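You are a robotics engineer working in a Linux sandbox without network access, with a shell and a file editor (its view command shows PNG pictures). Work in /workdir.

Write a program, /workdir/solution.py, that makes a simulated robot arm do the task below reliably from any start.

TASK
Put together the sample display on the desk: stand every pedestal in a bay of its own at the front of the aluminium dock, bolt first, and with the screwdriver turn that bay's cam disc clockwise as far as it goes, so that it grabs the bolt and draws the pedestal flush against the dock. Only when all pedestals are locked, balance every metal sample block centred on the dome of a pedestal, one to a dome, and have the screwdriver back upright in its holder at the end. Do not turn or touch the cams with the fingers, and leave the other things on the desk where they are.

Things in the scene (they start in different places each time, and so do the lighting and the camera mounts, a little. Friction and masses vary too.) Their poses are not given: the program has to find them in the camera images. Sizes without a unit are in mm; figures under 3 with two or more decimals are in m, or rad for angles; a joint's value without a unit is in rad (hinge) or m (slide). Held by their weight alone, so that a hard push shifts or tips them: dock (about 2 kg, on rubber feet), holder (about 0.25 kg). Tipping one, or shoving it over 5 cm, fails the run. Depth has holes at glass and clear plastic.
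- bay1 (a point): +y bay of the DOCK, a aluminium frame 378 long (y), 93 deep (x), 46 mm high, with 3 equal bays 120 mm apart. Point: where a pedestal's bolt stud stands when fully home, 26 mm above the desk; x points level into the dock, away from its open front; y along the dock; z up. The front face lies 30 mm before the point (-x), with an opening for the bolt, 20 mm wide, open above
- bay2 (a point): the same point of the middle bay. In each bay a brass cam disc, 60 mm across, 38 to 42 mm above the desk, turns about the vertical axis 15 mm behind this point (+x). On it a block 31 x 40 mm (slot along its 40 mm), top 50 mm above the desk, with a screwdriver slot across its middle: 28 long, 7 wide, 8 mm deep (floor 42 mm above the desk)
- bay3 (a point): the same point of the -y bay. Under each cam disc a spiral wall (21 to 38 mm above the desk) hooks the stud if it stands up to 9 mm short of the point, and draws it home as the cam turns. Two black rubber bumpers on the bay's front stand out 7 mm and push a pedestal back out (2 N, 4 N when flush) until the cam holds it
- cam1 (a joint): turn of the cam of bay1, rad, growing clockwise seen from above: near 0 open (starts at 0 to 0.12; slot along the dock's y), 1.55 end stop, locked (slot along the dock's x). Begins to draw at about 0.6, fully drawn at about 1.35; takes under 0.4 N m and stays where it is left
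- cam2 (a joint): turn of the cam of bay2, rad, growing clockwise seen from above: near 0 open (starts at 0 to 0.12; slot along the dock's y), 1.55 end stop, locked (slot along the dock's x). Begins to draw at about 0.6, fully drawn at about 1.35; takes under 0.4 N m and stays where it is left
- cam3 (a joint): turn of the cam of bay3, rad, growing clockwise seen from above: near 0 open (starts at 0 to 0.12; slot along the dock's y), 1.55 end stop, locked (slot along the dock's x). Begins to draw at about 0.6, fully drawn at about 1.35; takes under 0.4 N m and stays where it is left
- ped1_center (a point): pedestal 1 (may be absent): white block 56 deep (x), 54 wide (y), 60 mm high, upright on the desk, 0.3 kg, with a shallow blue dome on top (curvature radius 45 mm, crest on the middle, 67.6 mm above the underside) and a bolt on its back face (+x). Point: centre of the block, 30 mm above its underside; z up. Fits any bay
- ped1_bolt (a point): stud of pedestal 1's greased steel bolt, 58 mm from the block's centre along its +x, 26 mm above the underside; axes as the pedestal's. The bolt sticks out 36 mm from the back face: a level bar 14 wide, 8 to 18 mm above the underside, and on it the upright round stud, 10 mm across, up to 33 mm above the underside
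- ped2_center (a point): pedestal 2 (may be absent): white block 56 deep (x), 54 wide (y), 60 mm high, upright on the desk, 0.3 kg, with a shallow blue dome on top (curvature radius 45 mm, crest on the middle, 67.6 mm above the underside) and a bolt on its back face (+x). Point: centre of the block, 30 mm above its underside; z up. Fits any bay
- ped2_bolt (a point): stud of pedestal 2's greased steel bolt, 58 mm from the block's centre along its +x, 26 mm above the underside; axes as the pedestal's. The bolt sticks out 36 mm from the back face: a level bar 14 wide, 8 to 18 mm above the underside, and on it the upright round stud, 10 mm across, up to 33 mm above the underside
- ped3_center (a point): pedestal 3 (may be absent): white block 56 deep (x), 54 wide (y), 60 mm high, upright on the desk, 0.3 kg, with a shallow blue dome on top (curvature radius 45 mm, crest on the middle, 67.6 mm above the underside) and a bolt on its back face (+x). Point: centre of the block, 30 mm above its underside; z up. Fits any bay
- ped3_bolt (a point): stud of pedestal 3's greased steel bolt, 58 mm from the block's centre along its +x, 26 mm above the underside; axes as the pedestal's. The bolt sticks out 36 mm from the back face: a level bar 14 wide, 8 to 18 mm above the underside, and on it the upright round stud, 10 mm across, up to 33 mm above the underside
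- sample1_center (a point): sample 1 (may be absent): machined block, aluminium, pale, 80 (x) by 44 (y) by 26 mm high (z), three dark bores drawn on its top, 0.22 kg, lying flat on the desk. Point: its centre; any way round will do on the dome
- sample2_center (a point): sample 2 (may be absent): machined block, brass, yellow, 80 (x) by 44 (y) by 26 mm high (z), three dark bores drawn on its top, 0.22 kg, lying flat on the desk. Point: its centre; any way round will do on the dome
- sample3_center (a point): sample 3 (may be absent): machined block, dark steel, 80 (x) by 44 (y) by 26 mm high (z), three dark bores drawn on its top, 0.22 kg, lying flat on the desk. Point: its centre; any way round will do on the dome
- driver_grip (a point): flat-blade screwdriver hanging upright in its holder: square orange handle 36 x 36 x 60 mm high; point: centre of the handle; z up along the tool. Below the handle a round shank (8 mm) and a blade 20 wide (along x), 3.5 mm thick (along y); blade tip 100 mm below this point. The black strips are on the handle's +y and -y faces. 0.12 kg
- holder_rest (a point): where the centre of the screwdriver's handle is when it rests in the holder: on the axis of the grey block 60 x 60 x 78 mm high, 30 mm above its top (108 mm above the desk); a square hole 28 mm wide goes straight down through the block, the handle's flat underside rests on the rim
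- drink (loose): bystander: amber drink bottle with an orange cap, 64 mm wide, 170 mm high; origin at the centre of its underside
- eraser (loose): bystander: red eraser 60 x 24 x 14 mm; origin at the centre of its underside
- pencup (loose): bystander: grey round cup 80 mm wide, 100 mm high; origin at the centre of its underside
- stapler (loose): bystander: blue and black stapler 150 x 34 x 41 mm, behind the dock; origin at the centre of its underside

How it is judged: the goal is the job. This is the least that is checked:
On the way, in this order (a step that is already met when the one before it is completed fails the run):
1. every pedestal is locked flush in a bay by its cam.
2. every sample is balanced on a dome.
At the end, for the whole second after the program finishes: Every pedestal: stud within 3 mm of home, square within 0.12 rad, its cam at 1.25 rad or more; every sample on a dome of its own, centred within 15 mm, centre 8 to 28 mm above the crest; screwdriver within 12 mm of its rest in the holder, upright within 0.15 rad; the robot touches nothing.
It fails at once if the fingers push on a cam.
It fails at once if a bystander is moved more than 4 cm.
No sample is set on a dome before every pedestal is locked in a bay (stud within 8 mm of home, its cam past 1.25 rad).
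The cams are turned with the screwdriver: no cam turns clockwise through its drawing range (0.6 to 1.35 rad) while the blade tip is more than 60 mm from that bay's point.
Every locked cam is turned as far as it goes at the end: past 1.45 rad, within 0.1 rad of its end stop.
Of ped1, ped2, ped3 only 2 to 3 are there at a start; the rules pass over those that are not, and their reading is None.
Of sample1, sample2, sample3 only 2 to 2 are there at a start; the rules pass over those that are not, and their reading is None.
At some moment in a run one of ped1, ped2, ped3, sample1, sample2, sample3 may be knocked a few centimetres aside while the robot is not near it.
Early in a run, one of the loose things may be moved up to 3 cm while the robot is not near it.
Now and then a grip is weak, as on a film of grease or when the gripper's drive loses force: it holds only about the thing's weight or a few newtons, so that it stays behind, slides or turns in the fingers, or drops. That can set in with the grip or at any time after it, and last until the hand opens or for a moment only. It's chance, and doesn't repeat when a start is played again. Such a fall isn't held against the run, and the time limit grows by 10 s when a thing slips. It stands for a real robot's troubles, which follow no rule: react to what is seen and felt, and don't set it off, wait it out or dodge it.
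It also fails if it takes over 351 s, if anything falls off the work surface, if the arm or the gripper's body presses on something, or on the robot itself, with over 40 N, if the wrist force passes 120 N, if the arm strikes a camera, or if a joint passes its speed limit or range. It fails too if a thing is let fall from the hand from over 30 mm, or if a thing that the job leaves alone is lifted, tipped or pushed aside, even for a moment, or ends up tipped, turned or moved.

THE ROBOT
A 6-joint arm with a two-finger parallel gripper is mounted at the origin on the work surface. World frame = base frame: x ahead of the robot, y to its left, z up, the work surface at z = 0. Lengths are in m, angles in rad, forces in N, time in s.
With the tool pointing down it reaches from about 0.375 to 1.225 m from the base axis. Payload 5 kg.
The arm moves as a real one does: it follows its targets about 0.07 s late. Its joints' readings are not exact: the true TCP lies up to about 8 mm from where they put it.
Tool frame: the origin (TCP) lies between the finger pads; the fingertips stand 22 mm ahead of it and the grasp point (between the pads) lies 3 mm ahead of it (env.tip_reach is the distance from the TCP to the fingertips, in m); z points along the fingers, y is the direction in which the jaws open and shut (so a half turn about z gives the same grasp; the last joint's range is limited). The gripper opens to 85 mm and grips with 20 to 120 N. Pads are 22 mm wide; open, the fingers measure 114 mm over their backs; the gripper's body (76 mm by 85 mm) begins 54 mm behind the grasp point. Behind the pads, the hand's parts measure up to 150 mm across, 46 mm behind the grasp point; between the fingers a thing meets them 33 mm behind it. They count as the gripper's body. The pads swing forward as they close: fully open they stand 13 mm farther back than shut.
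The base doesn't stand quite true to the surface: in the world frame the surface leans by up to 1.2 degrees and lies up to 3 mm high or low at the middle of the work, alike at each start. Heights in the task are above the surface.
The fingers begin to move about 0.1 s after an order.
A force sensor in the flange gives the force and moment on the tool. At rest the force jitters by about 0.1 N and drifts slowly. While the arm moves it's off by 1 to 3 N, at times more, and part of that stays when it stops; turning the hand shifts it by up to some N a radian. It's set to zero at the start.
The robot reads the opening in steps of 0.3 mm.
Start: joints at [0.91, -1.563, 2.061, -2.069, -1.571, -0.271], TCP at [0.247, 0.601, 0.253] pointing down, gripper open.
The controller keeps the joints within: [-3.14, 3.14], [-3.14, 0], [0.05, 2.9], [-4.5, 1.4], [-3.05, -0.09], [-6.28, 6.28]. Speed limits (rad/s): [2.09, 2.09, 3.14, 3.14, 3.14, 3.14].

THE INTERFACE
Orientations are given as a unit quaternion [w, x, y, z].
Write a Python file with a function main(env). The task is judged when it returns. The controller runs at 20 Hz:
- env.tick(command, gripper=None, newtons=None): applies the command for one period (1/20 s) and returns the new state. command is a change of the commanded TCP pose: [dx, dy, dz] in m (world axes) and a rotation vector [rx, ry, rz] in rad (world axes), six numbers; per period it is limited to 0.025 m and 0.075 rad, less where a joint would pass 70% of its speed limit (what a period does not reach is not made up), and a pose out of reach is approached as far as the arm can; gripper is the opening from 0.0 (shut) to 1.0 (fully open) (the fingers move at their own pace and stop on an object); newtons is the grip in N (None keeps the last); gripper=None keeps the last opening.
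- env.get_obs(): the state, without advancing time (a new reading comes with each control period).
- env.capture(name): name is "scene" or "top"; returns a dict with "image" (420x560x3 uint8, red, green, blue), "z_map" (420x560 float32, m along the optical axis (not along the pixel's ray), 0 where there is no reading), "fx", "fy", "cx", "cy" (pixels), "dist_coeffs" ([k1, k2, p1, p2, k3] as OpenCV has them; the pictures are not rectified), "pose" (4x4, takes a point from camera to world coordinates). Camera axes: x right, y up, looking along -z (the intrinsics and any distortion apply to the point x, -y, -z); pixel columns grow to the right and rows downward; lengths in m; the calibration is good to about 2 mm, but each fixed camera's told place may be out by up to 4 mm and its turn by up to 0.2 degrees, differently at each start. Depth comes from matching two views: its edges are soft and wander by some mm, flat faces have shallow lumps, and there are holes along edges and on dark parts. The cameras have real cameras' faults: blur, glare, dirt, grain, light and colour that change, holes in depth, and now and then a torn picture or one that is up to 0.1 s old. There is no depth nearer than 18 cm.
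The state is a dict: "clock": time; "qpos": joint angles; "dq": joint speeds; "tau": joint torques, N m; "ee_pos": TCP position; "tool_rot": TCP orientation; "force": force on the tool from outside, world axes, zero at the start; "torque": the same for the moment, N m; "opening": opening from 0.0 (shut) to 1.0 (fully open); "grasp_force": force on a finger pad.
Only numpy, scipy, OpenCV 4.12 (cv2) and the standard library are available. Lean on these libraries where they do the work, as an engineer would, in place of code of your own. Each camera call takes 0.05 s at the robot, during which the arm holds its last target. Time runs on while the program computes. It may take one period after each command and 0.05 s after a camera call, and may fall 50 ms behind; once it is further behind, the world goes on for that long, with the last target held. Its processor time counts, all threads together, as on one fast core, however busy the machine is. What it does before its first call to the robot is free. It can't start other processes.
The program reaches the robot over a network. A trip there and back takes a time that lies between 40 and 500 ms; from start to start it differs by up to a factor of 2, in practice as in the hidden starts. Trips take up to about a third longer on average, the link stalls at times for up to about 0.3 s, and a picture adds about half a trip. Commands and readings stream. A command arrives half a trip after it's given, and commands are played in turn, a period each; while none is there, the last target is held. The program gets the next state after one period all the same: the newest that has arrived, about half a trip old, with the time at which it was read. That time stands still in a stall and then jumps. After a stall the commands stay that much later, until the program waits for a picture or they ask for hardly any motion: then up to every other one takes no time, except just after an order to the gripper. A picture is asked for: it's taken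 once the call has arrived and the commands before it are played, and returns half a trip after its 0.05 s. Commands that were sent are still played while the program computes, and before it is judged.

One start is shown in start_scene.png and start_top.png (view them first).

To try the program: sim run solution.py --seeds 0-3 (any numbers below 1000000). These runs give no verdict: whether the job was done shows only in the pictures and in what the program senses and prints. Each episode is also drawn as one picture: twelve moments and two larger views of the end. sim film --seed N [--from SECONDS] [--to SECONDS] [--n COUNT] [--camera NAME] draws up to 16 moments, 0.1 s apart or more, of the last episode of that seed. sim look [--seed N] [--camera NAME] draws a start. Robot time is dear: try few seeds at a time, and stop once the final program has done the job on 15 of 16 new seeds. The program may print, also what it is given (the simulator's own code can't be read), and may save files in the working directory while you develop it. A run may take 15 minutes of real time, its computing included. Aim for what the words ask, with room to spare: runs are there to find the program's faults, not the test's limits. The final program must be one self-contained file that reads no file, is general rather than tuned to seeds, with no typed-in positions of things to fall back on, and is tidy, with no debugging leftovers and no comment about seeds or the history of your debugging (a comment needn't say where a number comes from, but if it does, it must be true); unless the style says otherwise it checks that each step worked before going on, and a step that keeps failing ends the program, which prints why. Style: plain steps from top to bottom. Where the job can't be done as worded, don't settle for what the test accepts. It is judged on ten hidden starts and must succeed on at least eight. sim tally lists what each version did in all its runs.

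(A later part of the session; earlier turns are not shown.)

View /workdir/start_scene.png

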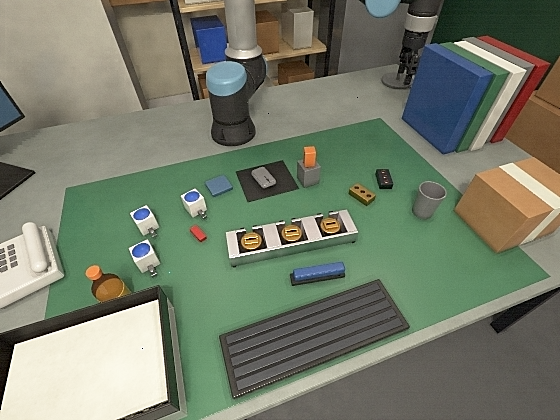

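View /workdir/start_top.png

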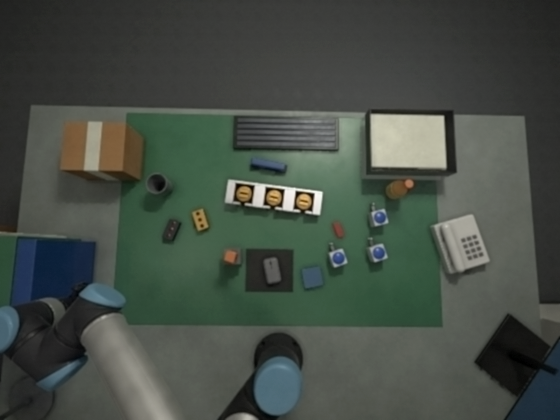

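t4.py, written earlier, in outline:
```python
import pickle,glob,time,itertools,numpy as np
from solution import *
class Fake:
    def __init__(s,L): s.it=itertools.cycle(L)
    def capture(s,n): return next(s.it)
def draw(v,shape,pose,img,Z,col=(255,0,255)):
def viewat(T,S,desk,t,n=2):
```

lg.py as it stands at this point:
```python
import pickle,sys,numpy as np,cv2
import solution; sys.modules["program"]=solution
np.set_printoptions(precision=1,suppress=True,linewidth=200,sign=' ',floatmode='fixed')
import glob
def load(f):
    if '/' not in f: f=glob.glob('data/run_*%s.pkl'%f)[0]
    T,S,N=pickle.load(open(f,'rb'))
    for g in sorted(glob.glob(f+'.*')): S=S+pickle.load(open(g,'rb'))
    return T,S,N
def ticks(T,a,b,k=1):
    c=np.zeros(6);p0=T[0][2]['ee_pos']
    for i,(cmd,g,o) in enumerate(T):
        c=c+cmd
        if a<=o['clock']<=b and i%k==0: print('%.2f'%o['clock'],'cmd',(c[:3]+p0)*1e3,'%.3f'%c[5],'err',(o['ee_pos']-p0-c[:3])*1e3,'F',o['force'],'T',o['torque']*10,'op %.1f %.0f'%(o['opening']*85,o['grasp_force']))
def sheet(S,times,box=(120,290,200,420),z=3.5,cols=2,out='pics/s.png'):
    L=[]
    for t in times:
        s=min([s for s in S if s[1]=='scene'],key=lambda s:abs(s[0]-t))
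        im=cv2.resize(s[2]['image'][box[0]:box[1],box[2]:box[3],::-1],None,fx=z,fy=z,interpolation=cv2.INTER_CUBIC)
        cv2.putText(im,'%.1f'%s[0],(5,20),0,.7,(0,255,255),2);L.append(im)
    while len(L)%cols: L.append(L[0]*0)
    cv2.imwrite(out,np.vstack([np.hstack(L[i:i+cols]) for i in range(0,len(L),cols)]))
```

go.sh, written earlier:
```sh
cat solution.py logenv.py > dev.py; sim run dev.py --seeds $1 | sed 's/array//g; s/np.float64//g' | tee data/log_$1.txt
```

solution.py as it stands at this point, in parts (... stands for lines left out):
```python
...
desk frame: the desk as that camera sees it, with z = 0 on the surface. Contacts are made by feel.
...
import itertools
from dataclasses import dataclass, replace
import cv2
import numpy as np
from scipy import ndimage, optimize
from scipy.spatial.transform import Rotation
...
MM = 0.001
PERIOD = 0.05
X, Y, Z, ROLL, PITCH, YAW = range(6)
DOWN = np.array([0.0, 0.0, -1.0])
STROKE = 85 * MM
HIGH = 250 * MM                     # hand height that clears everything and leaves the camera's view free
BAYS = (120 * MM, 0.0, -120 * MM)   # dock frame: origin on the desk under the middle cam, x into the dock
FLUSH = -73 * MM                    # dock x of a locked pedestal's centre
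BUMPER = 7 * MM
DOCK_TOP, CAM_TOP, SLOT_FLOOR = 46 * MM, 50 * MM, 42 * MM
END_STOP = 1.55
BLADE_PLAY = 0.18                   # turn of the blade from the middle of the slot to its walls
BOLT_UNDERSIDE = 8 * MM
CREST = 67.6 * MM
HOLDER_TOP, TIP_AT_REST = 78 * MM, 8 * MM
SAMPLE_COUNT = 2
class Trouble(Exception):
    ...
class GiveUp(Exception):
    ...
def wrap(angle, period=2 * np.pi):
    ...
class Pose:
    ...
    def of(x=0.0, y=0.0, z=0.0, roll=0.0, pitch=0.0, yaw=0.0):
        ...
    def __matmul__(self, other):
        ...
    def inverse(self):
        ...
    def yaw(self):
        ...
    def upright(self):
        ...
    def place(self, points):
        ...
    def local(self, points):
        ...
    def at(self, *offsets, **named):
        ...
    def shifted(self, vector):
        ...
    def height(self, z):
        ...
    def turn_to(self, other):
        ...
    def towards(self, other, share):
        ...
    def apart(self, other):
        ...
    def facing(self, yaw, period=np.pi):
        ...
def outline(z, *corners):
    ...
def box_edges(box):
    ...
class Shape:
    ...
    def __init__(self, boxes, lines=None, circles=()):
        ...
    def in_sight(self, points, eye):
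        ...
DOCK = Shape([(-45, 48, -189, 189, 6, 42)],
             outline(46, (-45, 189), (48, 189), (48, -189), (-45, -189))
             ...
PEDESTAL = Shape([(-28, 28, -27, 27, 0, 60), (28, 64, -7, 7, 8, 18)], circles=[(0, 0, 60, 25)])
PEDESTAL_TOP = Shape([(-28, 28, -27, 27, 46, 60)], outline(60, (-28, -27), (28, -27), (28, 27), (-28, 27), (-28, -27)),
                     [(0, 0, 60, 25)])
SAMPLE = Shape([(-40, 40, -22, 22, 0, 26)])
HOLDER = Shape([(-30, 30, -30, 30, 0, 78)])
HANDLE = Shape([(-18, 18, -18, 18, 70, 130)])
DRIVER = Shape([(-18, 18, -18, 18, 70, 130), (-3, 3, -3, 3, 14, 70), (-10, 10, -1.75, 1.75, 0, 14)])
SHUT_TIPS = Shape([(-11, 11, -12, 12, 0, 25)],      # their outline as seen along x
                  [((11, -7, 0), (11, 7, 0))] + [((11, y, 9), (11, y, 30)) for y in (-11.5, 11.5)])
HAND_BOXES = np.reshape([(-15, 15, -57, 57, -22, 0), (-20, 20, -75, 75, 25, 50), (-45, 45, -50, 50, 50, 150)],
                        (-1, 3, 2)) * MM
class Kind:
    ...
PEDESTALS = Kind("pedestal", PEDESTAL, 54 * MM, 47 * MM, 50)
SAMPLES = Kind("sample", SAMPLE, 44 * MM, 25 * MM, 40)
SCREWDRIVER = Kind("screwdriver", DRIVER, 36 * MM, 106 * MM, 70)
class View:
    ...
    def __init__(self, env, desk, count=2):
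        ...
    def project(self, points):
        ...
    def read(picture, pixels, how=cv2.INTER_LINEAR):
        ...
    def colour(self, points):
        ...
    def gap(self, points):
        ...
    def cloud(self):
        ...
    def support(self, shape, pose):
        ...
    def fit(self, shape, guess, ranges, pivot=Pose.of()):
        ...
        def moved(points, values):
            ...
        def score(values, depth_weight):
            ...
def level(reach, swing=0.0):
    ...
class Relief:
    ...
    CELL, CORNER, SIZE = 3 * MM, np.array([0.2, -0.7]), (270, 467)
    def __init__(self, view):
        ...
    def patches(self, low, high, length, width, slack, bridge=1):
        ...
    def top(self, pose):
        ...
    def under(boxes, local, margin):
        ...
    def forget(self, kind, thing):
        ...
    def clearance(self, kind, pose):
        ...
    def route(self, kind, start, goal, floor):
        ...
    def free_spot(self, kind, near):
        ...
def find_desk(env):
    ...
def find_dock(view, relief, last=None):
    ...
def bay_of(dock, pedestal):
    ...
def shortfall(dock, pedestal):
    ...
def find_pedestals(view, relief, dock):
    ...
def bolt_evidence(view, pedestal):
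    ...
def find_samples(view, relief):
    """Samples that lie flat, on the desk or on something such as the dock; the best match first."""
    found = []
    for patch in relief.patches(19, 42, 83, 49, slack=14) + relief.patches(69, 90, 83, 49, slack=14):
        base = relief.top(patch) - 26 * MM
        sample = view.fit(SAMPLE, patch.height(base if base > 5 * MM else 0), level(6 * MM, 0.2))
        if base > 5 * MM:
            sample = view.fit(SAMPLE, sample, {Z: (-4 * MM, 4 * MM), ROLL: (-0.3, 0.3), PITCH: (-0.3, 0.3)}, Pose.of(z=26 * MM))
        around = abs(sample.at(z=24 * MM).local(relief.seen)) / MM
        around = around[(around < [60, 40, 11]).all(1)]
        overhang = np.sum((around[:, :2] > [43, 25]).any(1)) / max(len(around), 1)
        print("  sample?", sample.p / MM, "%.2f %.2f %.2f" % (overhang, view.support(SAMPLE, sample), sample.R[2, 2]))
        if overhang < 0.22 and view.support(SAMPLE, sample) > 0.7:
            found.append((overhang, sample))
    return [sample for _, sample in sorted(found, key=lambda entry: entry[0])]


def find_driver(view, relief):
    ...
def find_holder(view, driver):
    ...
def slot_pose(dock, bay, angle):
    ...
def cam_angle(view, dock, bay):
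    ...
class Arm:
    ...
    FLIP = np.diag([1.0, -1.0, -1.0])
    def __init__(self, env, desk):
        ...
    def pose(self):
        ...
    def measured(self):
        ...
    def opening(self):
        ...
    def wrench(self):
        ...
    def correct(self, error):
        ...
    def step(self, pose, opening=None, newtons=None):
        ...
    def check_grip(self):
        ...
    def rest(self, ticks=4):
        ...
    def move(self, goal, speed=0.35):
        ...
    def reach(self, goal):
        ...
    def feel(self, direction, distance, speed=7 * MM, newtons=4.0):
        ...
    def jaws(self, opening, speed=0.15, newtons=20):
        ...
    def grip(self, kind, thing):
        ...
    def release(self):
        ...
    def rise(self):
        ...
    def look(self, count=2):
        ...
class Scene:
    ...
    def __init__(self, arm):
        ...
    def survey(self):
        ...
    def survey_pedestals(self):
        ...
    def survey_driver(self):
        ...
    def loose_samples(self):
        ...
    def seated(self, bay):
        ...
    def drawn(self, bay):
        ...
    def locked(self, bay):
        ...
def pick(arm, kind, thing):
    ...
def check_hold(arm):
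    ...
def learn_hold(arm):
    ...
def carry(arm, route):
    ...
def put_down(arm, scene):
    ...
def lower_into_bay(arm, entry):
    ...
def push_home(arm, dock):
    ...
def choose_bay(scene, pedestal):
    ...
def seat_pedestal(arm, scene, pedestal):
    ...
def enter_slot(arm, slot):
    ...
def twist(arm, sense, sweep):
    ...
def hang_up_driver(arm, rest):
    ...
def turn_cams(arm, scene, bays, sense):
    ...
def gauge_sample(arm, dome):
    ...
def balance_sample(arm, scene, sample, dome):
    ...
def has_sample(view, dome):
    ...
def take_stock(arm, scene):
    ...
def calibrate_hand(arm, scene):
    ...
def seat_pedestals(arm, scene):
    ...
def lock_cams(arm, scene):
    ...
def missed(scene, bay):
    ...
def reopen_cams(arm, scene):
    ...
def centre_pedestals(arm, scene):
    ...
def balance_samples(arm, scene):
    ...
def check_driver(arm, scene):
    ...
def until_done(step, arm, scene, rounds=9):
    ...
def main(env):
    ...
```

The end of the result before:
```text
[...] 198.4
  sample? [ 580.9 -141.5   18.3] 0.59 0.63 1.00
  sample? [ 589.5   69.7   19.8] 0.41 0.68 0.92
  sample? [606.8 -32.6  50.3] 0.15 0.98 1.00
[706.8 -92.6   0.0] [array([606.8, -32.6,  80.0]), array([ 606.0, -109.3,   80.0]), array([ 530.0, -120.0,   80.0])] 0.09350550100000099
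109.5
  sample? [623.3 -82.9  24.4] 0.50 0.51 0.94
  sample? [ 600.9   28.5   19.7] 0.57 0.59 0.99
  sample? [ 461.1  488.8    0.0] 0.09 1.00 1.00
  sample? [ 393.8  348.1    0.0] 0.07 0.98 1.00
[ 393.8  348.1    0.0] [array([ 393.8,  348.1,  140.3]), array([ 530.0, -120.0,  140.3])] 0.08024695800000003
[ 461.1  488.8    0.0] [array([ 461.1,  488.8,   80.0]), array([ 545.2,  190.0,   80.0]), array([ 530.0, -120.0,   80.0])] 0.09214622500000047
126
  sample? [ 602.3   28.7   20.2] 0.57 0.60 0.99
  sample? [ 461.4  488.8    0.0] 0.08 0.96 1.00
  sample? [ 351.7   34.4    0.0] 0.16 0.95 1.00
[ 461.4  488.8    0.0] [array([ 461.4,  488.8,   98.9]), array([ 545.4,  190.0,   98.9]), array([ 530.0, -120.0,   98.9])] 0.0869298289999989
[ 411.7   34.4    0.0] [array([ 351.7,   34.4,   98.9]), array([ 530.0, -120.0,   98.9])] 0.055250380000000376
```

```bash
cd /workdir; sed -i 's/relief.patches(19, 42,/relief.patches(19, 36,/' solution.py; rm data/run_2[01]*; time sh go.sh 3,5,6,7 | grep -v -E 'driver\?|route|on dome.* 0.0$'
```

```text
seed 3: stopped at 8.80 s: the force at the wrist passed 120 N (8.8 s, 0.92 s of it while the program computed)
  peaks (forces smoothed over 0.04 s; joint_speed as a share of its limit): {'wrist_N': 122.31, 'joint_speed': 0.38}
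  printed:
    2.2   peds [(([ -65.9, -356.9]), '-0.364'), (([-199.9, -354.7]), '0.007'), (([-235.6, -202.4]), '0.425')] ['0.08', '0.08', '0.11'] [595.7 -22. ]
    2.5   holder [428.3 184.5] [-0.5  0.5  8. ]
    2.5   sample? [530.8 336.3   0. ] 0.04 0.98 1.00
    2.5   sample? [393.4 318.5   0. ] 0.07 0.95 1.00
    2.5   sample? [331.1  31.8   0. ] 0.37 1.00 1.00
    7.8   rough [ 3.   7.5 13.8]
seed 5: ran (278.82 s, 7.8 s of it while the program computed)
  peaks (forces smoothed over 0.04 s; joint_speed as a share of its limit): {'wrist_N': 29.27, 'joint_speed': 0.44}
  printed:
    2.3   peds [(([ -70. , -385.8]), '0.406'), (([-220.9, -388.9]), '-0.374'), (([-252.2, -267.5]), '-0.204')] ['0.12', '0.03', '0.03'] [631.8  19.5]
    2.8   holder [397.6 182.4] [ 0.1 -1.1  8. ]
    2.8   sample? [521.8 328.8   0. ] 0.07 1.00 1.00
    2.8   sample? [383.8 339.2   0. ] 0.08 1.00 1.00
    8.0   rough [ 5.7  2.7 12.2]
    10.6   offset [1.3 3.7 4.9] 0.75
    12.9   peds [(([ -70.3, -385.8]), '0.408'), (([-222.6, -389.6]), '-0.418'), (([-252.5, -267.4]), '-0.208')] ['0.12', '0.02', '0.04'] [631.8  19.4]
    19.3   hold pedestal [-1.6 -2.2] [-2.  -2.2  2.2] pitch 0.043 0.91 0.90 53
    23.2   hold pedestal [-5.6 -0.7] [-5.6 -0.7  0.5] pitch -0.001 0.96 0.96 53
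    28.3   desk at 0.930403680535978
    30.9   bumper at 8.274523321041006
    34.2   peds [(([-80.7, 120.4]), '0.022'), (([ -70.4, -385.8]), '0.408'), (([-221.2, -388.9]), '-0.367')] ['0.12', '0.02', '0.04'] [631.8  19.4]
    41.6   hold pedestal [ 0.5 -3. ] [-2.  -3.   1.7] pitch 0.050 0.99 0.96 53
    45.4   hold pedestal [-2.  -0.7] [-3.9 -0.7  2.9] pitch 0.040 0.97 0.97 53
    50.3   desk at 1.8196163834350991
    53.1   bumper at 7.274343258503901
    56.5   peds [(([-80.7, 120.3]), '0.012'), (([-80.7,  -0. ]), '-0.012'), (([-221.3, -388.9]), '-0.375')] ['0.12', '0.02', '0.04'] [631.8  19.4]
    63.4   hold pedestal [ 0.4 -0.3] [-0.7 -0.3 -0.2] pitch 0.007 0.98 0.96 53
    66.7   hold pedestal [-4.2 -0.6] [-4.3 -0.6  2.2] pitch 0.029 0.91 0.94 57
    71.6   desk at 1.204605650495627
    74.2   bumper at 8.42878853154673
    77.7   peds [(([-80.7, 120.2]), '0.016'), (([-80.6,   0. ]), '-0.011'), (([ -80.8, -120.3]), '-0.002')] ['0.12', '0.02', '0.03'] [631.8  19.4]
    78.9   peds [(([-80.7, 120.3]), '0.023'), (([-80.7,   0. ]), '-0.008'), (([ -80.8, -120.3]), '0.000')] ['0.11', '0.03', '0.04'] [631.8  19.4]
    79.4   holder [397.2 182.9] [-0.1 -0.4  8. ]
    86.7   hold screwdriver [-4.2 -0.6] [-8.7 -0.6  0.1] pitch 0.077 0.87 0.93 64
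    91.3   plate 46.37122865485199
    93.0   hold screwdriver [-1.  -1.6] [-2.5 -1.6  0. ] pitch 0.013 0.82 0.86 64
    94.5   tap 0 0 True 49.943949805358585
    96.6   tap 0 2.4 False 43.49999999999997
    103.2   turned 2.050 1.985 of 1.440 True [ 2.4 -0.4 -2.   0.7]
    103.7   centre [ 0.7 -2.6 43.5]
    107.6   hold screwdriver [-2.5 -3.5] [-2.3 -3.5 -0.5] pitch -0.005 0.90 0.90 64
    109.0   tap 0 0 True 49.85809472060941
    111.2   tap 0 2.4 False 43.49999999999999
    117.4   turned 2.095 2.059 of 1.520 True [-1.4 -1.5  2.2  0.6]
    117.9   centre [-2.6 -1.5 43.5]
    121.8   hold screwdriver [-3.4 -7.8] [10.4 -7.8  1.4] pitch -0.122 0.52 0.44 64
    123.4   learn [ 6.  -0.7  0.2] -0.08 0.5555555555555556
    132.2   rest at 0 8.111069409222113
    133.1 lock_cams: the screwdriver has slid in the fingers
    135.3   peds [(([-73.4, 122.6]), '0.006'), (([-73.6,   2.8]), '0.003'), (([ -80.8, -120.3]), '-0.008')] ['1.55', '1.52', '0.04'] [631.7  19.5]
    135.7   holder [397.4 182.7] [-0.9 -2.3  8. ]
    141.6   hold screwdriver [-5.4 -0.3] [-9.7 -0.3 -0.1] pitch 0.076 0.96 1.00 65
    146.5   plate 46.324435644293224
    148.0   hold screwdriver [-3.  -3.6] [10.1 -3.6  2.7] pitch -0.123 0.76 0.42 66
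    149.7   learn [ 6.2 -1.9  0.5] -0.09 0.65
    160.4   rest at 5 9.914305101991664
    161.4 lock_cams: the screwdriver has slid in the fingers
    163.5   peds [(([-73.3, 122.5]), '0.003'), (([-73.5,   2.8]), '0.006'), (([ -80.7, -120.4]), '-0.001')] ['1.55', '1.53', '0.03'] [631.7  19.5]
    163.9   holder [398.  182.4] [ 2.6 -0.6  8. ]
    168.1   !! grasp force 73.41963171958923 34.09444034099579 35.609426229508195
    169.4 lock_cams: a poor grip on a screwdriver: 36 mm, 26 N
    171.4   peds [(([-73.3, 122.6]), '-0.001'), (([-73.6,   2.8]), '0.008'), (([ -80.8, -120.4]), '0.001')] ['1.55', '1.53', '0.03'] [631.7  19.5]
    171.6   holder [397.4 182.2] [ 2.2 -1.2  8. ]
    177.6   hold screwdriver [-1.7 -0.8] [-7.6 -0.8 -1.2] pitch 0.072 0.86 0.90 68
    182.8   plate 46.19229788949997
    184.5   hold screwdriver [-1.3 -2.6] [-2.3 -2.6  0.4] pitch 0.010 0.77 0.84 68
    186.0   tap 0 0 True 49.950108786912125
    187.4   tap 0 2.4 True 49.86492004710692
    189.0   tap 0 -2.4 True 49.90280479964075
    191.2   tap 0 4.8 False 43.49999999999999
    197.6   turned 2.005 1.962 of 1.520 True [ 0.6 -1.2 -1.   0.8]
    198.1   centre [-4.6 -0.6 43.5]
    202.5   hold screwdriver [-4.2 -0.2] [-9.6 -0.2 -1.5] pitch 0.071 0.89 0.97 68
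    208.2   rest at 0 8.196925958923448
    211.1   peds [(([-73.3, 122.5]), '0.008'), (([-73.6,   2.7]), '0.008'), (([ -73.3, -117.3]), '0.008')] ['1.55', '1.53', '1.54'] [631.7  19.5]
    212.4   holder [397.4 182.6] [ 0.1 -1.8  8. ]
    213.6   peds [(([-73.3, 122.5]), '0.007'), (([-73.5,   2.8]), '0.009'), (([ -73.3, -117.3]), '0.006')] ['1.55', '1.53', '1.54'] [631.7  19.5]
    233.0   peds [(([-73.5, 119.8]), '-0.009'), (([-73.8,  -0.4]), '0.007'), (([ -73.8, -120.9]), '0.006')] ['1.55', '1.53', '1.54'] [631.8  19.4]
    234.1   sample? [537.2 293.2   0. ] 0.03 1.00 1.00
    234.1   sample? [383.8 339.5   0. ] 0.07 1.00 1.00
    234.1   sample? [339.3  32.4   0. ] 0.25 1.00 1.00
    240.8   hold sample [-0.5  0.3] [-1.6  0.3  0.7] pitch 0.040 1.00 1.00 41
    244.8   hold sample [ 2.5 -1.8] [ 3.5 -1.8 -1.6] pitch -0.036 0.95 0.93 41
    248.3   gauge 4.432159991838001
    252.4   dome at 67.56234566661259
    255.3   on dome [0.1 0.9 0. ] -0.101 0.9615384615384616
    255.3   sample? [383.6 339.8   0. ] 0.06 1.00 1.00
    262.5   hold sample [ 0.4 -1.1] [ 0.4 -1.1  0.4] pitch -0.001 0.95 1.00 41
    266.4   hold sample [ 3.6 -0.6] [ 3.9 -0.6  0.4] pitch -0.005 0.93 0.95 41
    270.2   gauge 3.1217725581682645
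    274.3   dome at 67.5471880282953
    277.2   on dome [0.1 0.5 0. ] -0.016 0.9464285714285714
    277.2   on dome [0.2 0.8 0. ] -0.114 0.8888888888888888
    277.2 The display is put together.
    /workdir/data/run_23550178599.pkl 108 shots
seed 6: ran (238.62 s, 6.56 s of it while the program computed)
  peaks (forces smoothed over 0.04 s; joint_speed as a share of its limit): {'wrist_N': 33.43, 'joint_speed': 0.5}
  printed:
    2.2   peds [(([ -84.8, -351.5]), '0.382'), (([-203.1, -376.1]), '-0.127'), (([-211.4, -217.1]), '0.335')] ['0.02', '0.10', '0.09'] [616.6 -13.1]
    2.6   holder [395.7 203.4] [-1.3 -0.   8. ]
    2.6   sample? [534.4 334.3   0. ] 0.05 1.00 1.00
    2.6   sample? [395.4 346.7   0. ] 0.06 0.98 1.00
    7.7   rough [2.3 4.6 4.8]
    11.2   offset [-1.   5.8  0.2] 1.0
    13.6   peds [(([ -84.6, -351.7]), '0.382'), (([-202.8, -376.4]), '-0.114'), (([-211.3, -217.2]), '0.330')] ['0.01', '0.09', '0.09'] [616.6 -13. ]
    19.7   hold pedestal [ 0.1 -5.9] [-1.9 -5.9  1.6] pitch 0.049 1.00 1.00 53
    23.4   hold pedestal [-0.9  1.1] [-3.   1.1  2.2] pitch 0.050 0.90 0.94 53
    28.4   desk at 0.23496897397113498
    30.9   bumper at 8.920843568859055
    34.1   peds [(([-81.4, 119.3]), '0.005'), (([ -84.8, -351.5]), '0.383'), (([-191. , -313.8]), '-0.002')] ['0.01', '0.09', '0.09'] [616.6 -13. ]
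    41.2   hold pedestal [ 0. -5.] [ 0.3 -5.   2.1] pitch 0.024 1.00 1.00 53
    42.0   !! grasp force 53.57467532157898 28.12896341085434 53.28026932084309
    45.0   learn [-0.8 -0.2 -2.5] -0.00 0.9411764705882353
    49.7 seat_pedestals: the grip on the pedestal weakened
    51.7   peds [(([-81.2, 119.2]), '0.010'), (([-142.5,   37.5]), '0.027'), (([-191.2, -313.8]), '-0.003')] ['0.00', '0.09', '0.09'] [616.6 -13. ]
    56.9   hold pedestal [-0.4 -1.2] [ 0.1 -1.2  0.1] pitch -0.002 0.99 0.99 53
    59.2   hold pedestal [ 0.1 -2.7] [ 1.2 -2.7  2.7] pitch 0.016 0.93 0.96 53
    64.1   desk at 0.3131943415990296
    66.5   bumper at 9.339720495536344
    69.7   peds [(([-81.4, 119.3]), '-0.002'), (([ -81.3, -119.2]), '0.030'), (([-190.9, -313.9]), '0.003')] ['0.02', '0.09', '0.09'] [616.6 -13. ]
    74.9   !! grasp force 52.2816663980484 29.69534307718277 53.28026932084309
    76.0   learn [-1.6 -3.9  1. ] 0.06 0.9411764705882353
    79.6 seat_pedestals: the grip on the pedestal weakened
    81.6   peds [(([-81.2, 119.2]), '0.008'), (([ -81.3, -119.5]), '0.067'), (([-191.2, -319.4]), '0.021')] ['0.01', '0.09', '0.09'] [616.6 -13. ]
    86.7   hold pedestal [-0.5 -4.8] [-2.8 -4.8  1.4] pitch 0.051 0.98 0.99 53
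    90.2   hold pedestal [-3.4 -0.5] [-2.9 -0.5  0.3] pitch -0.002 1.00 1.00 53
    95.6   desk at 0.5267561953905611
    98.0   bumper at 9.242192788352934
    101.7   peds [(([-81.2, 119.3]), '0.001'), (([-81. ,   0.1]), '-0.002'), (([ -81.2, -119.3]), '0.026')] ['0.01', '0.10', '0.09'] [616.5 -13.1]
    102.7   peds [(([-81.2, 119.2]), '0.000'), (([-80.9,  -0. ]), '0.002'), (([ -81.3, -119.4]), '0.036')] ['0.01', '0.10', '0.08'] [616.7 -13. ]
    103.1   holder [396.1 203.6] [-2.1  0.1  8. ]
    110.0   hold screwdriver [-2.4  1.2] [-2.1  1.2  1.3] pitch 0.019 0.91 0.93 67
    114.5   plate 45.85131103262943
    116.2   hold screwdriver [ 3.6 -0.4] [ 2.  -0.4  0.1] pitch 0.016 0.91 0.84 67
    117.6   tap 0 0 True 49.996939271737276
    119.7   tap 0 2.4 False 43.499999999999496
    125.1   turned 1.950 1.919 of 1.540 True [ 0.9 -0.  -1.7  0.7]
    125.6   centre [-1.7 -1.4 43.5]
    129.1   hold screwdriver [ 1.8 -3.4] [ 1.8 -3.4  0.3] pitch 0.001 0.81 0.83 67
    130.5   tap 0 0 True 49.80343884915471
    132.6   tap 0 2.4 False 43.49999999999947
    138.0   turned 1.865 1.827 of 1.450 True [ 1.   0.2 -0.4  0.7]
    138.5   centre [-4.  -0.5 43.5]
    142.2   hold screwdriver [ 0.5 -6.5] [-0.6 -6.5 -0.4] pitch 0.016 0.81 0.75 67
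    144.2   tap 0 0 False 43.499999999999496
    149.8   turned 1.895 1.849 of 1.470 True [ 1.8  0.4 -2.5  0.7]
    150.3   centre [-5.  -0.1 43.5]
    154.8   hold screwdriver [-1.2  1.3] [-0.8  1.3  0.2] pitch -0.005 0.87 0.85 68
    160.3   rest at 0 8.610721130814916
    163.1   peds [(([-74.3, 122.7]), '0.001'), (([ -74.1, -117.8]), '0.000'), (([-74.3,   2.6]), '0.005')] ['1.56', '1.54', '1.55'] [616.8 -13. ]
    164.3   holder [396.  203.5] [-0.3  0.4  8. ]
    165.3   peds [(([-74.3, 122.8]), '0.007'), (([-74.2,   2.6]), '-0.005'), (([ -74.1, -117.8]), '0.010')] ['1.55', '1.54', '1.55'] [616.8 -13. ]
    184.6   peds [(([-74.3, 120.8]), '-0.008'), (([-74.5,  -0.4]), '-0.008'), (([ -74.1, -121.6]), '0.017')] ['1.55', '1.54', '1.56'] [616.8 -13. ]
    192.2   peds [(([-74.5, 120.7]), '0.002'), (([-74.5,  -0.3]), '-0.007'), (([ -74.3, -120.8]), '0.014')] ['1.55', '1.54', '1.55'] [616.8 -13. ]
    193.2   sample? [534.  334.4   0. ] 0.04 0.98 1.00
    193.2   sample? [395.2 346.6   0. ] 0.04 0.98 1.00
    200.2   hold sample [1.7 1.1] [ 1.   1.1 -0.5] pitch -0.010 0.95 0.98 41
    204.6   hold sample [ 3.6 -1.2] [ 3.4 -1.2 -0.2] pitch 0.001 0.98 0.98 41
    208.1   gauge 4.146390011378661
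    212.1   dome at 67.90719679221796
    214.8   on dome [ 0.  -0.3  0. ] -0.005 1.0
    214.9   sample? [395.3 346.5   0. ] 0.05 0.98 1.00
    222.1   hold sample [-0.1  0.7] [-1.5  0.7 -0.9] pitch -0.002 0.95 1.00 41
    226.4   hold sample [ 3.5 -0.5] [ 3.3 -0.5  0.2] pitch 0.008 1.00 1.00 41
    229.9   gauge 4.162214941719274
    234.0   dome at 67.4150325563986
    236.9   on dome [ 0.  -0.8  0. ] -0.024 0.875
    236.9   on dome [ 0.2 -0.4  0. ] -0.008 0.98
    236.9 The display is put together.
    /workdir/data/run_23479711485.pkl 102 shots
seed 7: ran (107.61 s, 5.1 s of it while the program computed)
  peaks (forces smoothed over 0.04 s; joint_speed as a share of its limit): {'wrist_N': 30.63, 'joint_speed': 0.43}
  printed:
    2.0   peds [(([ -59.8, -420.2]), '0.398'), (([-186. , -412.9]), '-0.128'), (([-231. , -259.8]), '0.125')] ['0.11', '0.06', '0.09'] [621.7  27.9]
    2.4   holder [378.9 194.8] [ 3.9 -1.5  8. ]
    2.4   sample? [521.7 325.1   0. ] 0.07 1.00 1.00
    2.5   sample? [512.1 444.3   0. ] 0.06 0.96 1.00
    2.5   sample? [380.6 180.5 110.4] 0.00 0.31 1.00
    7.3   rough [ 1.9  7.7 10. ]
    10.7   offset [-0.   8.8  4.8] 0.75
    13.1   peds [(([ -60.2, -420.1]), '0.396'), (([-186.3, -412.8]), '-0.122'), (([-231. , -259.6]), '0.123')] ['0.11', '0.07', '0.09'] [621.8  27.8]
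    19.5   hold pedestal [-2.5 -6.5] [-2.7 -6.5  2.2] pitch 0.018 0.96 0.92 53
    23.3   hold pedestal [-3.5 -2.5] [-2.7 -2.5  0.5] pitch -0.012 1.00 0.97 53
    28.2   desk at 0.3984612107353139
    30.4   bumper at 10.146824464012118
    33.5   peds [(([ -60.1, -420.1]), '0.395'), (([-126.3,   95.7]), '0.327'), (([-186.3, -412.9]), '-0.131')] ['0.11', '0.07', '0.09'] [621.8  27.8]
    39.1   hold pedestal [-1.  -3.6] [-1.1 -3.6  0.1] pitch 0.002 0.99 0.99 57
    41.7   hold pedestal [ 0.  -4.1] [ 0.8 -4.1  1.9] pitch 0.017 0.95 0.95 57
    47.0   desk at 0.39946058732490825
    49.2   bumper at 10.130403291856146
    52.3   peds [(([ -81.1, -120.1]), '-0.008'), (([ -60.1, -420.1]), '0.397'), (([-186.3, -412.8]), '-0.137')] ['0.11', '0.06', '0.09'] [621.7  27.9]
    58.7   hold pedestal [-2.8 -6. ] [ 0.6 -6.   2.6] pitch -0.007 1.00 1.00 53
    63.7   hold pedestal [-2.5 -2.5] [-2.2 -2.5  0.6] pitch -0.004 0.99 0.99 53
    68.9   desk at 0.7324901940508471
    71.2   bumper at 9.874219197642253
    74.4   peds [(([-80.8, 119.4]), '-0.003'), (([ -81. , -120.2]), '-0.003'), (([-186.2, -412.8]), '-0.126')] ['0.11', '0.07', '0.09'] [621.7  27.9]
    81.7   hold pedestal [-1.4 -4.7] [-0.4 -4.7  0.4] pitch -0.013 0.94 0.95 53
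    85.6   hold pedestal [-4.4 -3.5] [-2.6 -3.5 -0.2] pitch -0.031 0.93 0.92 53
    91.0   desk at 0.7708417609762693
    93.3   bumper at 9.847267858567113
    96.5   peds [(([-80.8, 119.4]), '0.001'), (([-80.9,  -0.3]), '0.011'), (([ -81. , -120.2]), '-0.001')] ['0.11', '0.07', '0.09'] [621.7  27.9]
    97.5   peds [(([-80.8, 119.5]), '-0.002'), (([-80.9,  -0.3]), '0.009'), (([ -81. , -120.3]), '-0.002')] ['0.11', '0.07', '0.09'] [621.7  27.9]
    97.5 lock_cams: the screwdriver is not to be seen in its holder
    98.6   peds [(([-80.8, 119.5]), '-0.006'), (([-80.9,  -0.3]), '0.012'), (([ -81. , -120.3]), '-0.003')] ['0.11', '0.07', '0.09'] [621.7  27.9]
    98.6 lock_cams: the screwdriver is not to be seen in its holder
    99.7   peds [(([-80.7, 119.4]), '0.000'), (([-80.9,  -0.2]), '0.009'), (([ -81.1, -120.2]), '0.000')] ['0.11', '0.07', '0.09'] [621.7  27.9]
    99.7 lock_cams: the screwdriver is not to be seen in its holder
    100.7   peds [(([-80.8, 119.4]), '-0.002'), (([-80.9,  -0.3]), '0.009'), (([ -81.1, -120.3]), '-0.004')] ['0.11', '0.07', '0.09'] [621.7  27.9]
    100.7 lock_cams: the screwdriver is not to be seen in its holder
    101.8   peds [(([-80.8, 119.4]), '-0.007'), (([-80.9,  -0.3]), '0.010'), (([ -81. , -120.2]), '-0.005')] ['0.11', '0.07', '0.09'] [621.7  27.9]
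    101.8 lock_cams: the screwdriver is not to be seen in its holder
    102.8   peds [(([-80.8, 119.6]), '-0.010'), (([-81. ,  -0.2]), '0.007'), (([ -81.1, -120.1]), '-0.005')] ['0.12', '0.07', '0.09'] [621.8  27.8]
    102.8 lock_cams: the screwdriver is not to be seen in its holder
    103.9   peds [(([-80.8, 119.6]), '-0.003'), (([-80.8,  -0.2]), '0.001'), (([ -81.2, -120.2]), '0.002')] ['0.11', '0.07', '0.09'] [621.8  27.8]
    103.9 lock_cams: the screwdriver is not to be seen in its holder
    105.0   peds [(([-80.8, 119.6]), '-0.000'), (([-81. ,  -0.2]), '0.007'), (([ -81.2, -120.2]), '-0.004')] ['0.11', '0.07', '0.09'] [621.8  27.8]
    105.0 lock_cams: the screwdriver is not to be seen in its holder
    106.1   peds [(([-80.8, 119.5]), '0.006'), (([-80.9,  -0.2]), '0.013'), (([ -81.2, -120.2]), '-0.006')] ['0.12', '0.07', '0.09'] [621.8  27.8]
    106.1 lock_cams: the screwdriver is not to be seen in its holder
    106.1 Gave up: lock_cams keeps failing: the screwdriver is not to be seen in its holder
    /workdir/data/run_23228960686.pkl 71 shots
seed 3 drawn, picture: /workdir/pics/film_19_3.png
seed 5 drawn, picture: /workdir/pics/film_19_5.png
seed 6 drawn, picture: /workdir/pics/film_19_6.png
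seed 7 drawn, picture: /workdir/pics/film_19_7.png
4 run

real	8m51.910s
user	0m0.066s
sys	0m0.018s
```

```bash
cd /workdir; cat > t9.py <<'E'
from t4 import *
from lg import *
T,S,N=load('23228960686')
sheet(S,[1,23,33,97],box=(130,280,200,400),z=4)
ticks(T,30.4,33,3)
for t in (1,33,97):
    e=Fake([s[2] for s in sorted(S,key=lambda s:abs(s[0]-t))[:3]]); desk=find_desk(e); v=View(e,desk,3); r=Relief(v)
    i,j=60,298; print((r.height[i-8:i+14,j-12:j+10]*1e3).astype(int))
    try: find_driver(v,r)
    except Trouble as e: print(e)
E
python3 t9.py
```

View /workdir/pics/s.png

```text
30.46 cmd [ 551.9  147.0   45.6] -1.259 err [ 0.2 -0.0  0.4] F [-2.9 -2.2 -1.5] T [-0.9  5.9 -0.7] op 53.0 53
30.61 cmd [ 552.3  147.0   45.0] -1.259 err [-0.7  0.1  0.4] F [-3.0 -2.4 -1.6] T [-0.6  6.2 -0.6] op 53.0 53
30.76 cmd [ 552.3  147.0   45.0] -1.259 err [-0.3  0.1 -0.2] F [-1.3 -2.5  0.0] T [-0.9  0.7 -0.2] op 54.4 0
30.91 cmd [ 552.3  147.0   45.0] -1.259 err [-0.0  0.0 -0.0] F [-0.9 -2.7 -0.1] T [-0.6  0.6 -0.1] op 57.3 0
31.06 cmd [ 552.3  147.0   45.0] -1.259 err [ 0.0  0.0  0.0] F [-0.8 -2.7 -0.1] T [-0.7  0.5 -0.1] op 58.1 0
31.21 cmd [ 552.3  147.0   45.0] -1.259 err [-0.0  0.0 -0.0] F [-0.9 -2.7 -0.2] T [-0.6  0.6 -0.2] op 58.1 0
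31.35 cmd [ 552.3  147.0   45.0] -1.259 err [-0.0  0.0 -0.0] F [-0.7 -2.6  0.1] T [-0.5  0.5 -0.1] op 69.3 0
31.51 cmd [ 552.2  147.0   46.4] -1.259 err [ 0.0  0.0 -1.4] F [-0.7 -2.6 -0.2] T [-0.5  0.5 -0.2] op 70.1 0
31.66 cmd [ 552.1  146.9   66.3] -1.259 err [ -0.1   0.1 -19.8] F [-0.8 -2.4 -1.2] T [-0.6  0.5 -0.3] op 70.1 0
31.80 cmd [ 551.8  146.5  105.5] -1.259 err [ -0.1   0.3 -42.0] F [-0.4 -1.8 -1.9] T [-0.5  0.6 -0.5] op 70.1 0
31.96 cmd [ 551.5  146.1  154.5] -1.259 err [  0.2   0.4 -50.9] F [-0.1 -0.9 -2.3] T [-0.5  0.4 -0.2] op 70.1 0
32.11 cmd [ 551.2  145.7  201.5] -1.259 err [  0.4   0.4 -49.1] F [-2.4 -2.5  1.4] T [-0.6  0.2 -0.2] op 70.1 0
32.26 cmd [ 550.9  145.5  235.1] -1.259 err [  0.5   0.3 -35.5] F [-0.5 -3.2 -0.9] T [-0.5  0.5 -0.2] op 70.1 0
32.41 cmd [ 550.8  145.4  247.3] -1.259 err [  0.5   0.1 -13.3] F [-0.2 -3.3  1.7] T [-0.5  0.2 -0.2] op 70.1 0
32.56 cmd [ 550.8  145.4  247.3] -1.259 err [ 0.4  0.0  0.2] F [-1.0 -2.0  0.1] T [-0.6  0.4 -0.3] op 70.1 0
32.71 cmd [ 550.8  145.4  247.3] -1.259 err [ 0.0  0.0  0.1] F [-0.3 -2.4  0.0] T [-0.7  0.5 -0.3] op 70.1 0
[[   0    7   18   70   69    0    0    0    0    0    0    0    0    0    0    0    0    0    0    0    0    0]
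 [   0    6   70   72   72   73    0    0    0    0    0    0    0    0    0    0    0    0    0    0    0    0]
 [   0    6   72   74   75   76   76    0    0    0    0    0    0    0    0    0    0    0    0    0    0    0]
 [   0   71   74   75   76   77   77    0    0    0    0    0    0    0    0    0    0    0    0    0    0    0]
 [   0   72   75   75   76   78   78    0    0    0    0    0    0    0    0    0    0    0    0    0    0    0]
 [   0   73   75   75   76   78   78    0    0    0    0    0    0    0    0    0    0    0    0    0    0    0]
 [   0   73   75   75   77   78  132  134  136  136  137  137    0    0    0    0    0    0    0    0    0    0]
 [   0   70   75   75   77  128  135  136  136  136  137  137  137  136    0    0    0    0    0    0    0    0]
 [   0   68   73   75   77  128  135  136  136  136  137  137  137  137  135    0    0    0    0    0    0    0]
 [   0    0   73   75   77   80  134  136  136  136  136  137  137  136  136  135    0    0    0    0    0    0]
 [   0    0   72   75   76   78  134  135  136  136  137  136  136  136  135  135    0    0    0    0    0    0]
 [   0    0   72   75   76   77  134  135  136  137  137  136  136  136  135  135  132    0    0   81   78    0]
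 [   0    0   70   75   76   77  134  135  136  136  136  136  135  135  135  134  132   82   84   82   81   77]
 [   0    0    0   75   76   78   79  135  136  136  136  135  135  135  134  134  132  107   84   81   78   77]
 [   0    0    0   75   76   78   79  134  135  135  135  135  135  134  134  133  119   81   81   79   78   76]
 [   0    0    0   75   76   77   78   80  134  134  134  134  133  133  133  123   80   79   79   78   77   76]
 [   0    0    0    0   76   77   78   80   80   80   80   80   79   78   78   78   78   78   78   78   77   66]
 [   0    0    0    0   75   77   79   79   79   79   79   78   78   77   78   78   78   78   78   77   73   63]
 [   0    0    0    0   75   78   79   79   78   78   78   77   77   75   75   53   75   74   74   73   63    0]
 [   0    0    0    0   76   77   78   77   74   73   64   48   40   21    9    0    0    0    0    0    0    0]
 [   0    0    0    0    0   76   75   65   57   55    4    0    0    0    0    0    0    0    0    0    0    0]
 [   0    0    0    0    0    0    0    0    0    0    0    0    0    0    0    0    0    0    0    0    0    0]]
  driver? [ 383.0  194.2    8.0] 178.44044 182.16898 151.00452 2.4679403 0.9193548387096774
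[[   0   10   18   16    0    0    0    0    0    0    0    0    0    0    0    0    0    0    0    0    0    0]
 [   0   18   20   70    0    0   73   72    0    0    0    0    0    0    0    0    0    0    0    0    0    0]
 [   0   20   72   74   75   75   75   74    0    0    0    0    0    0    0    0    0    0    0    0    0    0]
 [   0   68   72   75   75   76   77   77    0    0    0    0    0    0    0    0    0    0    0    0    0    0]
 [   0   68   75   76   76   77   78   77    0    0    0    0    0    0    0    0    0    0    0    0    0    0]
 [   0   69   76   77   77   78   80   80    0    0    0    0    0    0    0    0    0    0    0    0    0    0]
 [   0   71   76   77   78   79   89   83    0    0    0    0    0    0    0    0    0    0    0    0    0    0]
 [   0   73   76   77   78  119  119   98    0    0    0    0    0    0    0    0    0    0    0    0    0    0]
 [   0   73   76   76   76  121  132  107    0    0    0    0    0    0    0    0    0    0    0    0    0    0]
 [   0    7   74   75   76   77  132  132    0    0    0    0    0    0    0    0    0    0    0    0    0    0]
 [   0    6   69   74   76   78  117  117    0    0    0    0    0    0    0    0    0    0    0    0    0    0]
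 [   0    0   60   75   77   78   82  105    0    0    0    0    0    0    0    0    0    0    0    0    0    0]
 [   0    0    7   75   78   80   81  102  102    0    0    0    0    0    0    0    0    0    0    0    0    0]
 [   0    0    0   73   77   79   80  102  105   87    0    0    0    0    0    0   79   79   78   78   78   75]
 [   0    0    0   73   76   77   79   81  106  106   94   92   90   88   82   82   79   79   78   78   78   76]
 [   0    0    0   74   76   76   78   79   80  103   94   92   90   88   82   79   79   78   78   77   76   75]
 [   0    0    0   73   76   76   78   78   79   80   80   79   79   78   78   78   78   77   77   76   75   75]
 [   0    0    0   24   76   76   78   78   78   79   79   79   78   78   77   78   77   76   76   75   75   74]
 [   0    0    0    0   65   77   78   78   78   77   77   77   77   76   76   76   76   76   72   39    0    0]
 [   0    0    0    0   42   77   78   78   76   76   74   73   65    3    0    0    0    0    0    0    0    0]
 [   0    0    0    0    9   42   75   75   73   55    5    0    0    0    0    0    0    0    0    0    0    0]
 [   0    0    0    0    0    0    9    9    9    5    0    0    0    0    0    0    0    0    0    0    0    0]]
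the screwdriver is not to be seen in its holder
[[   0   14   14    0    0    0    0    0    0    0    0    0    0    0    0    0    0    0    0    0    0    0]
 [   6   15   15    0    0    0    0    0    0    0    0    0    0    0    0    0    0    0    0    0    0    0]
 [   6   20   20    0    0    0    0    0    0    0    0    0    0    0    0    0    0    0    0    0    0    0]
 [   0   28   28    0    0    0    0    0    0    0    0    0    0    0    0    0    0    0    0    0    0    0]
 [   0   36   35    0    0    0    0    0    0    0    0    0    0    0    0    0    0    0    0    0    0    0]
 [   0   37   30    0    0    0    0    0    0    0    0    0    0    0    0    0    0    0    0    0    0    0]
 [   0   55   30    0    0    0    0    0    0    0    0    0    0    0    0    0    0    0    0    0    0    0]
 [   0   55   55    0    0    0    0    0    0    0    0    0    0    0    0    0    0    0    0    0    0    0]
 [   0   58   58    0    0    0    0    0    0    0    0    0    0    0    0    0    0    0    0    0    0    0]
 [   0   60   60   18    0    0    0    0    0    0    0    0    0    0    0    0    0    0    0    0    0    0]
 [   0   60   63   60   75   77   76    0    0    0    0    0    0    0    0    0    0    0    0    0    0    0]
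 [   0    0   70   74   75   77   81   81    0    0    0    0    0    0    0    0    0    0    0    0   78    0]
 [   0    0   74   75   76   77   90  102  100    0    0    0    0    0  135  131  128   86   86   82   78   78]
 [   0    0   71   75   76   77  102  132  136  137    0    0    0  135  135  135  129  123  103   80   79   77]
 [   0    0   69   75   76   77   79  132  136  137  135  134  136  136  135  135  128   86   80   80   79   77]
 [   0    0    0   74   76   76   77   80  133  133  134  134  134  135  135  123   82   80   80   79   78   76]
 [   0    0    0   73   74   76   77   80   80   80   81   81   81   80   79   78   79   79   79   78   76   75]
 [   0    0    0   69   74   76   77   79   79   79   79   79   79   79   78   78   78   77   77   75   75   56]
 [   0    0    0   40   73   77   77   79   79   79   79   79   79   78   78   78   77   76   68   61   51    0]
 [   0    0    0    0   70   76   77   77   78   78   77   73   53   39    4    0    0    7    7    0    0    0]
 [   0    0    0    0   60   70   73   76   76   76    0    0    0    0    0    0    0    0    0    0    0    0]
 [   0    0    0    0    0   59   59    0    0    0    0    0    0    0    0    0    0    0    0    0    0    0]]
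the screwdriver is not to be seen in its holder
```

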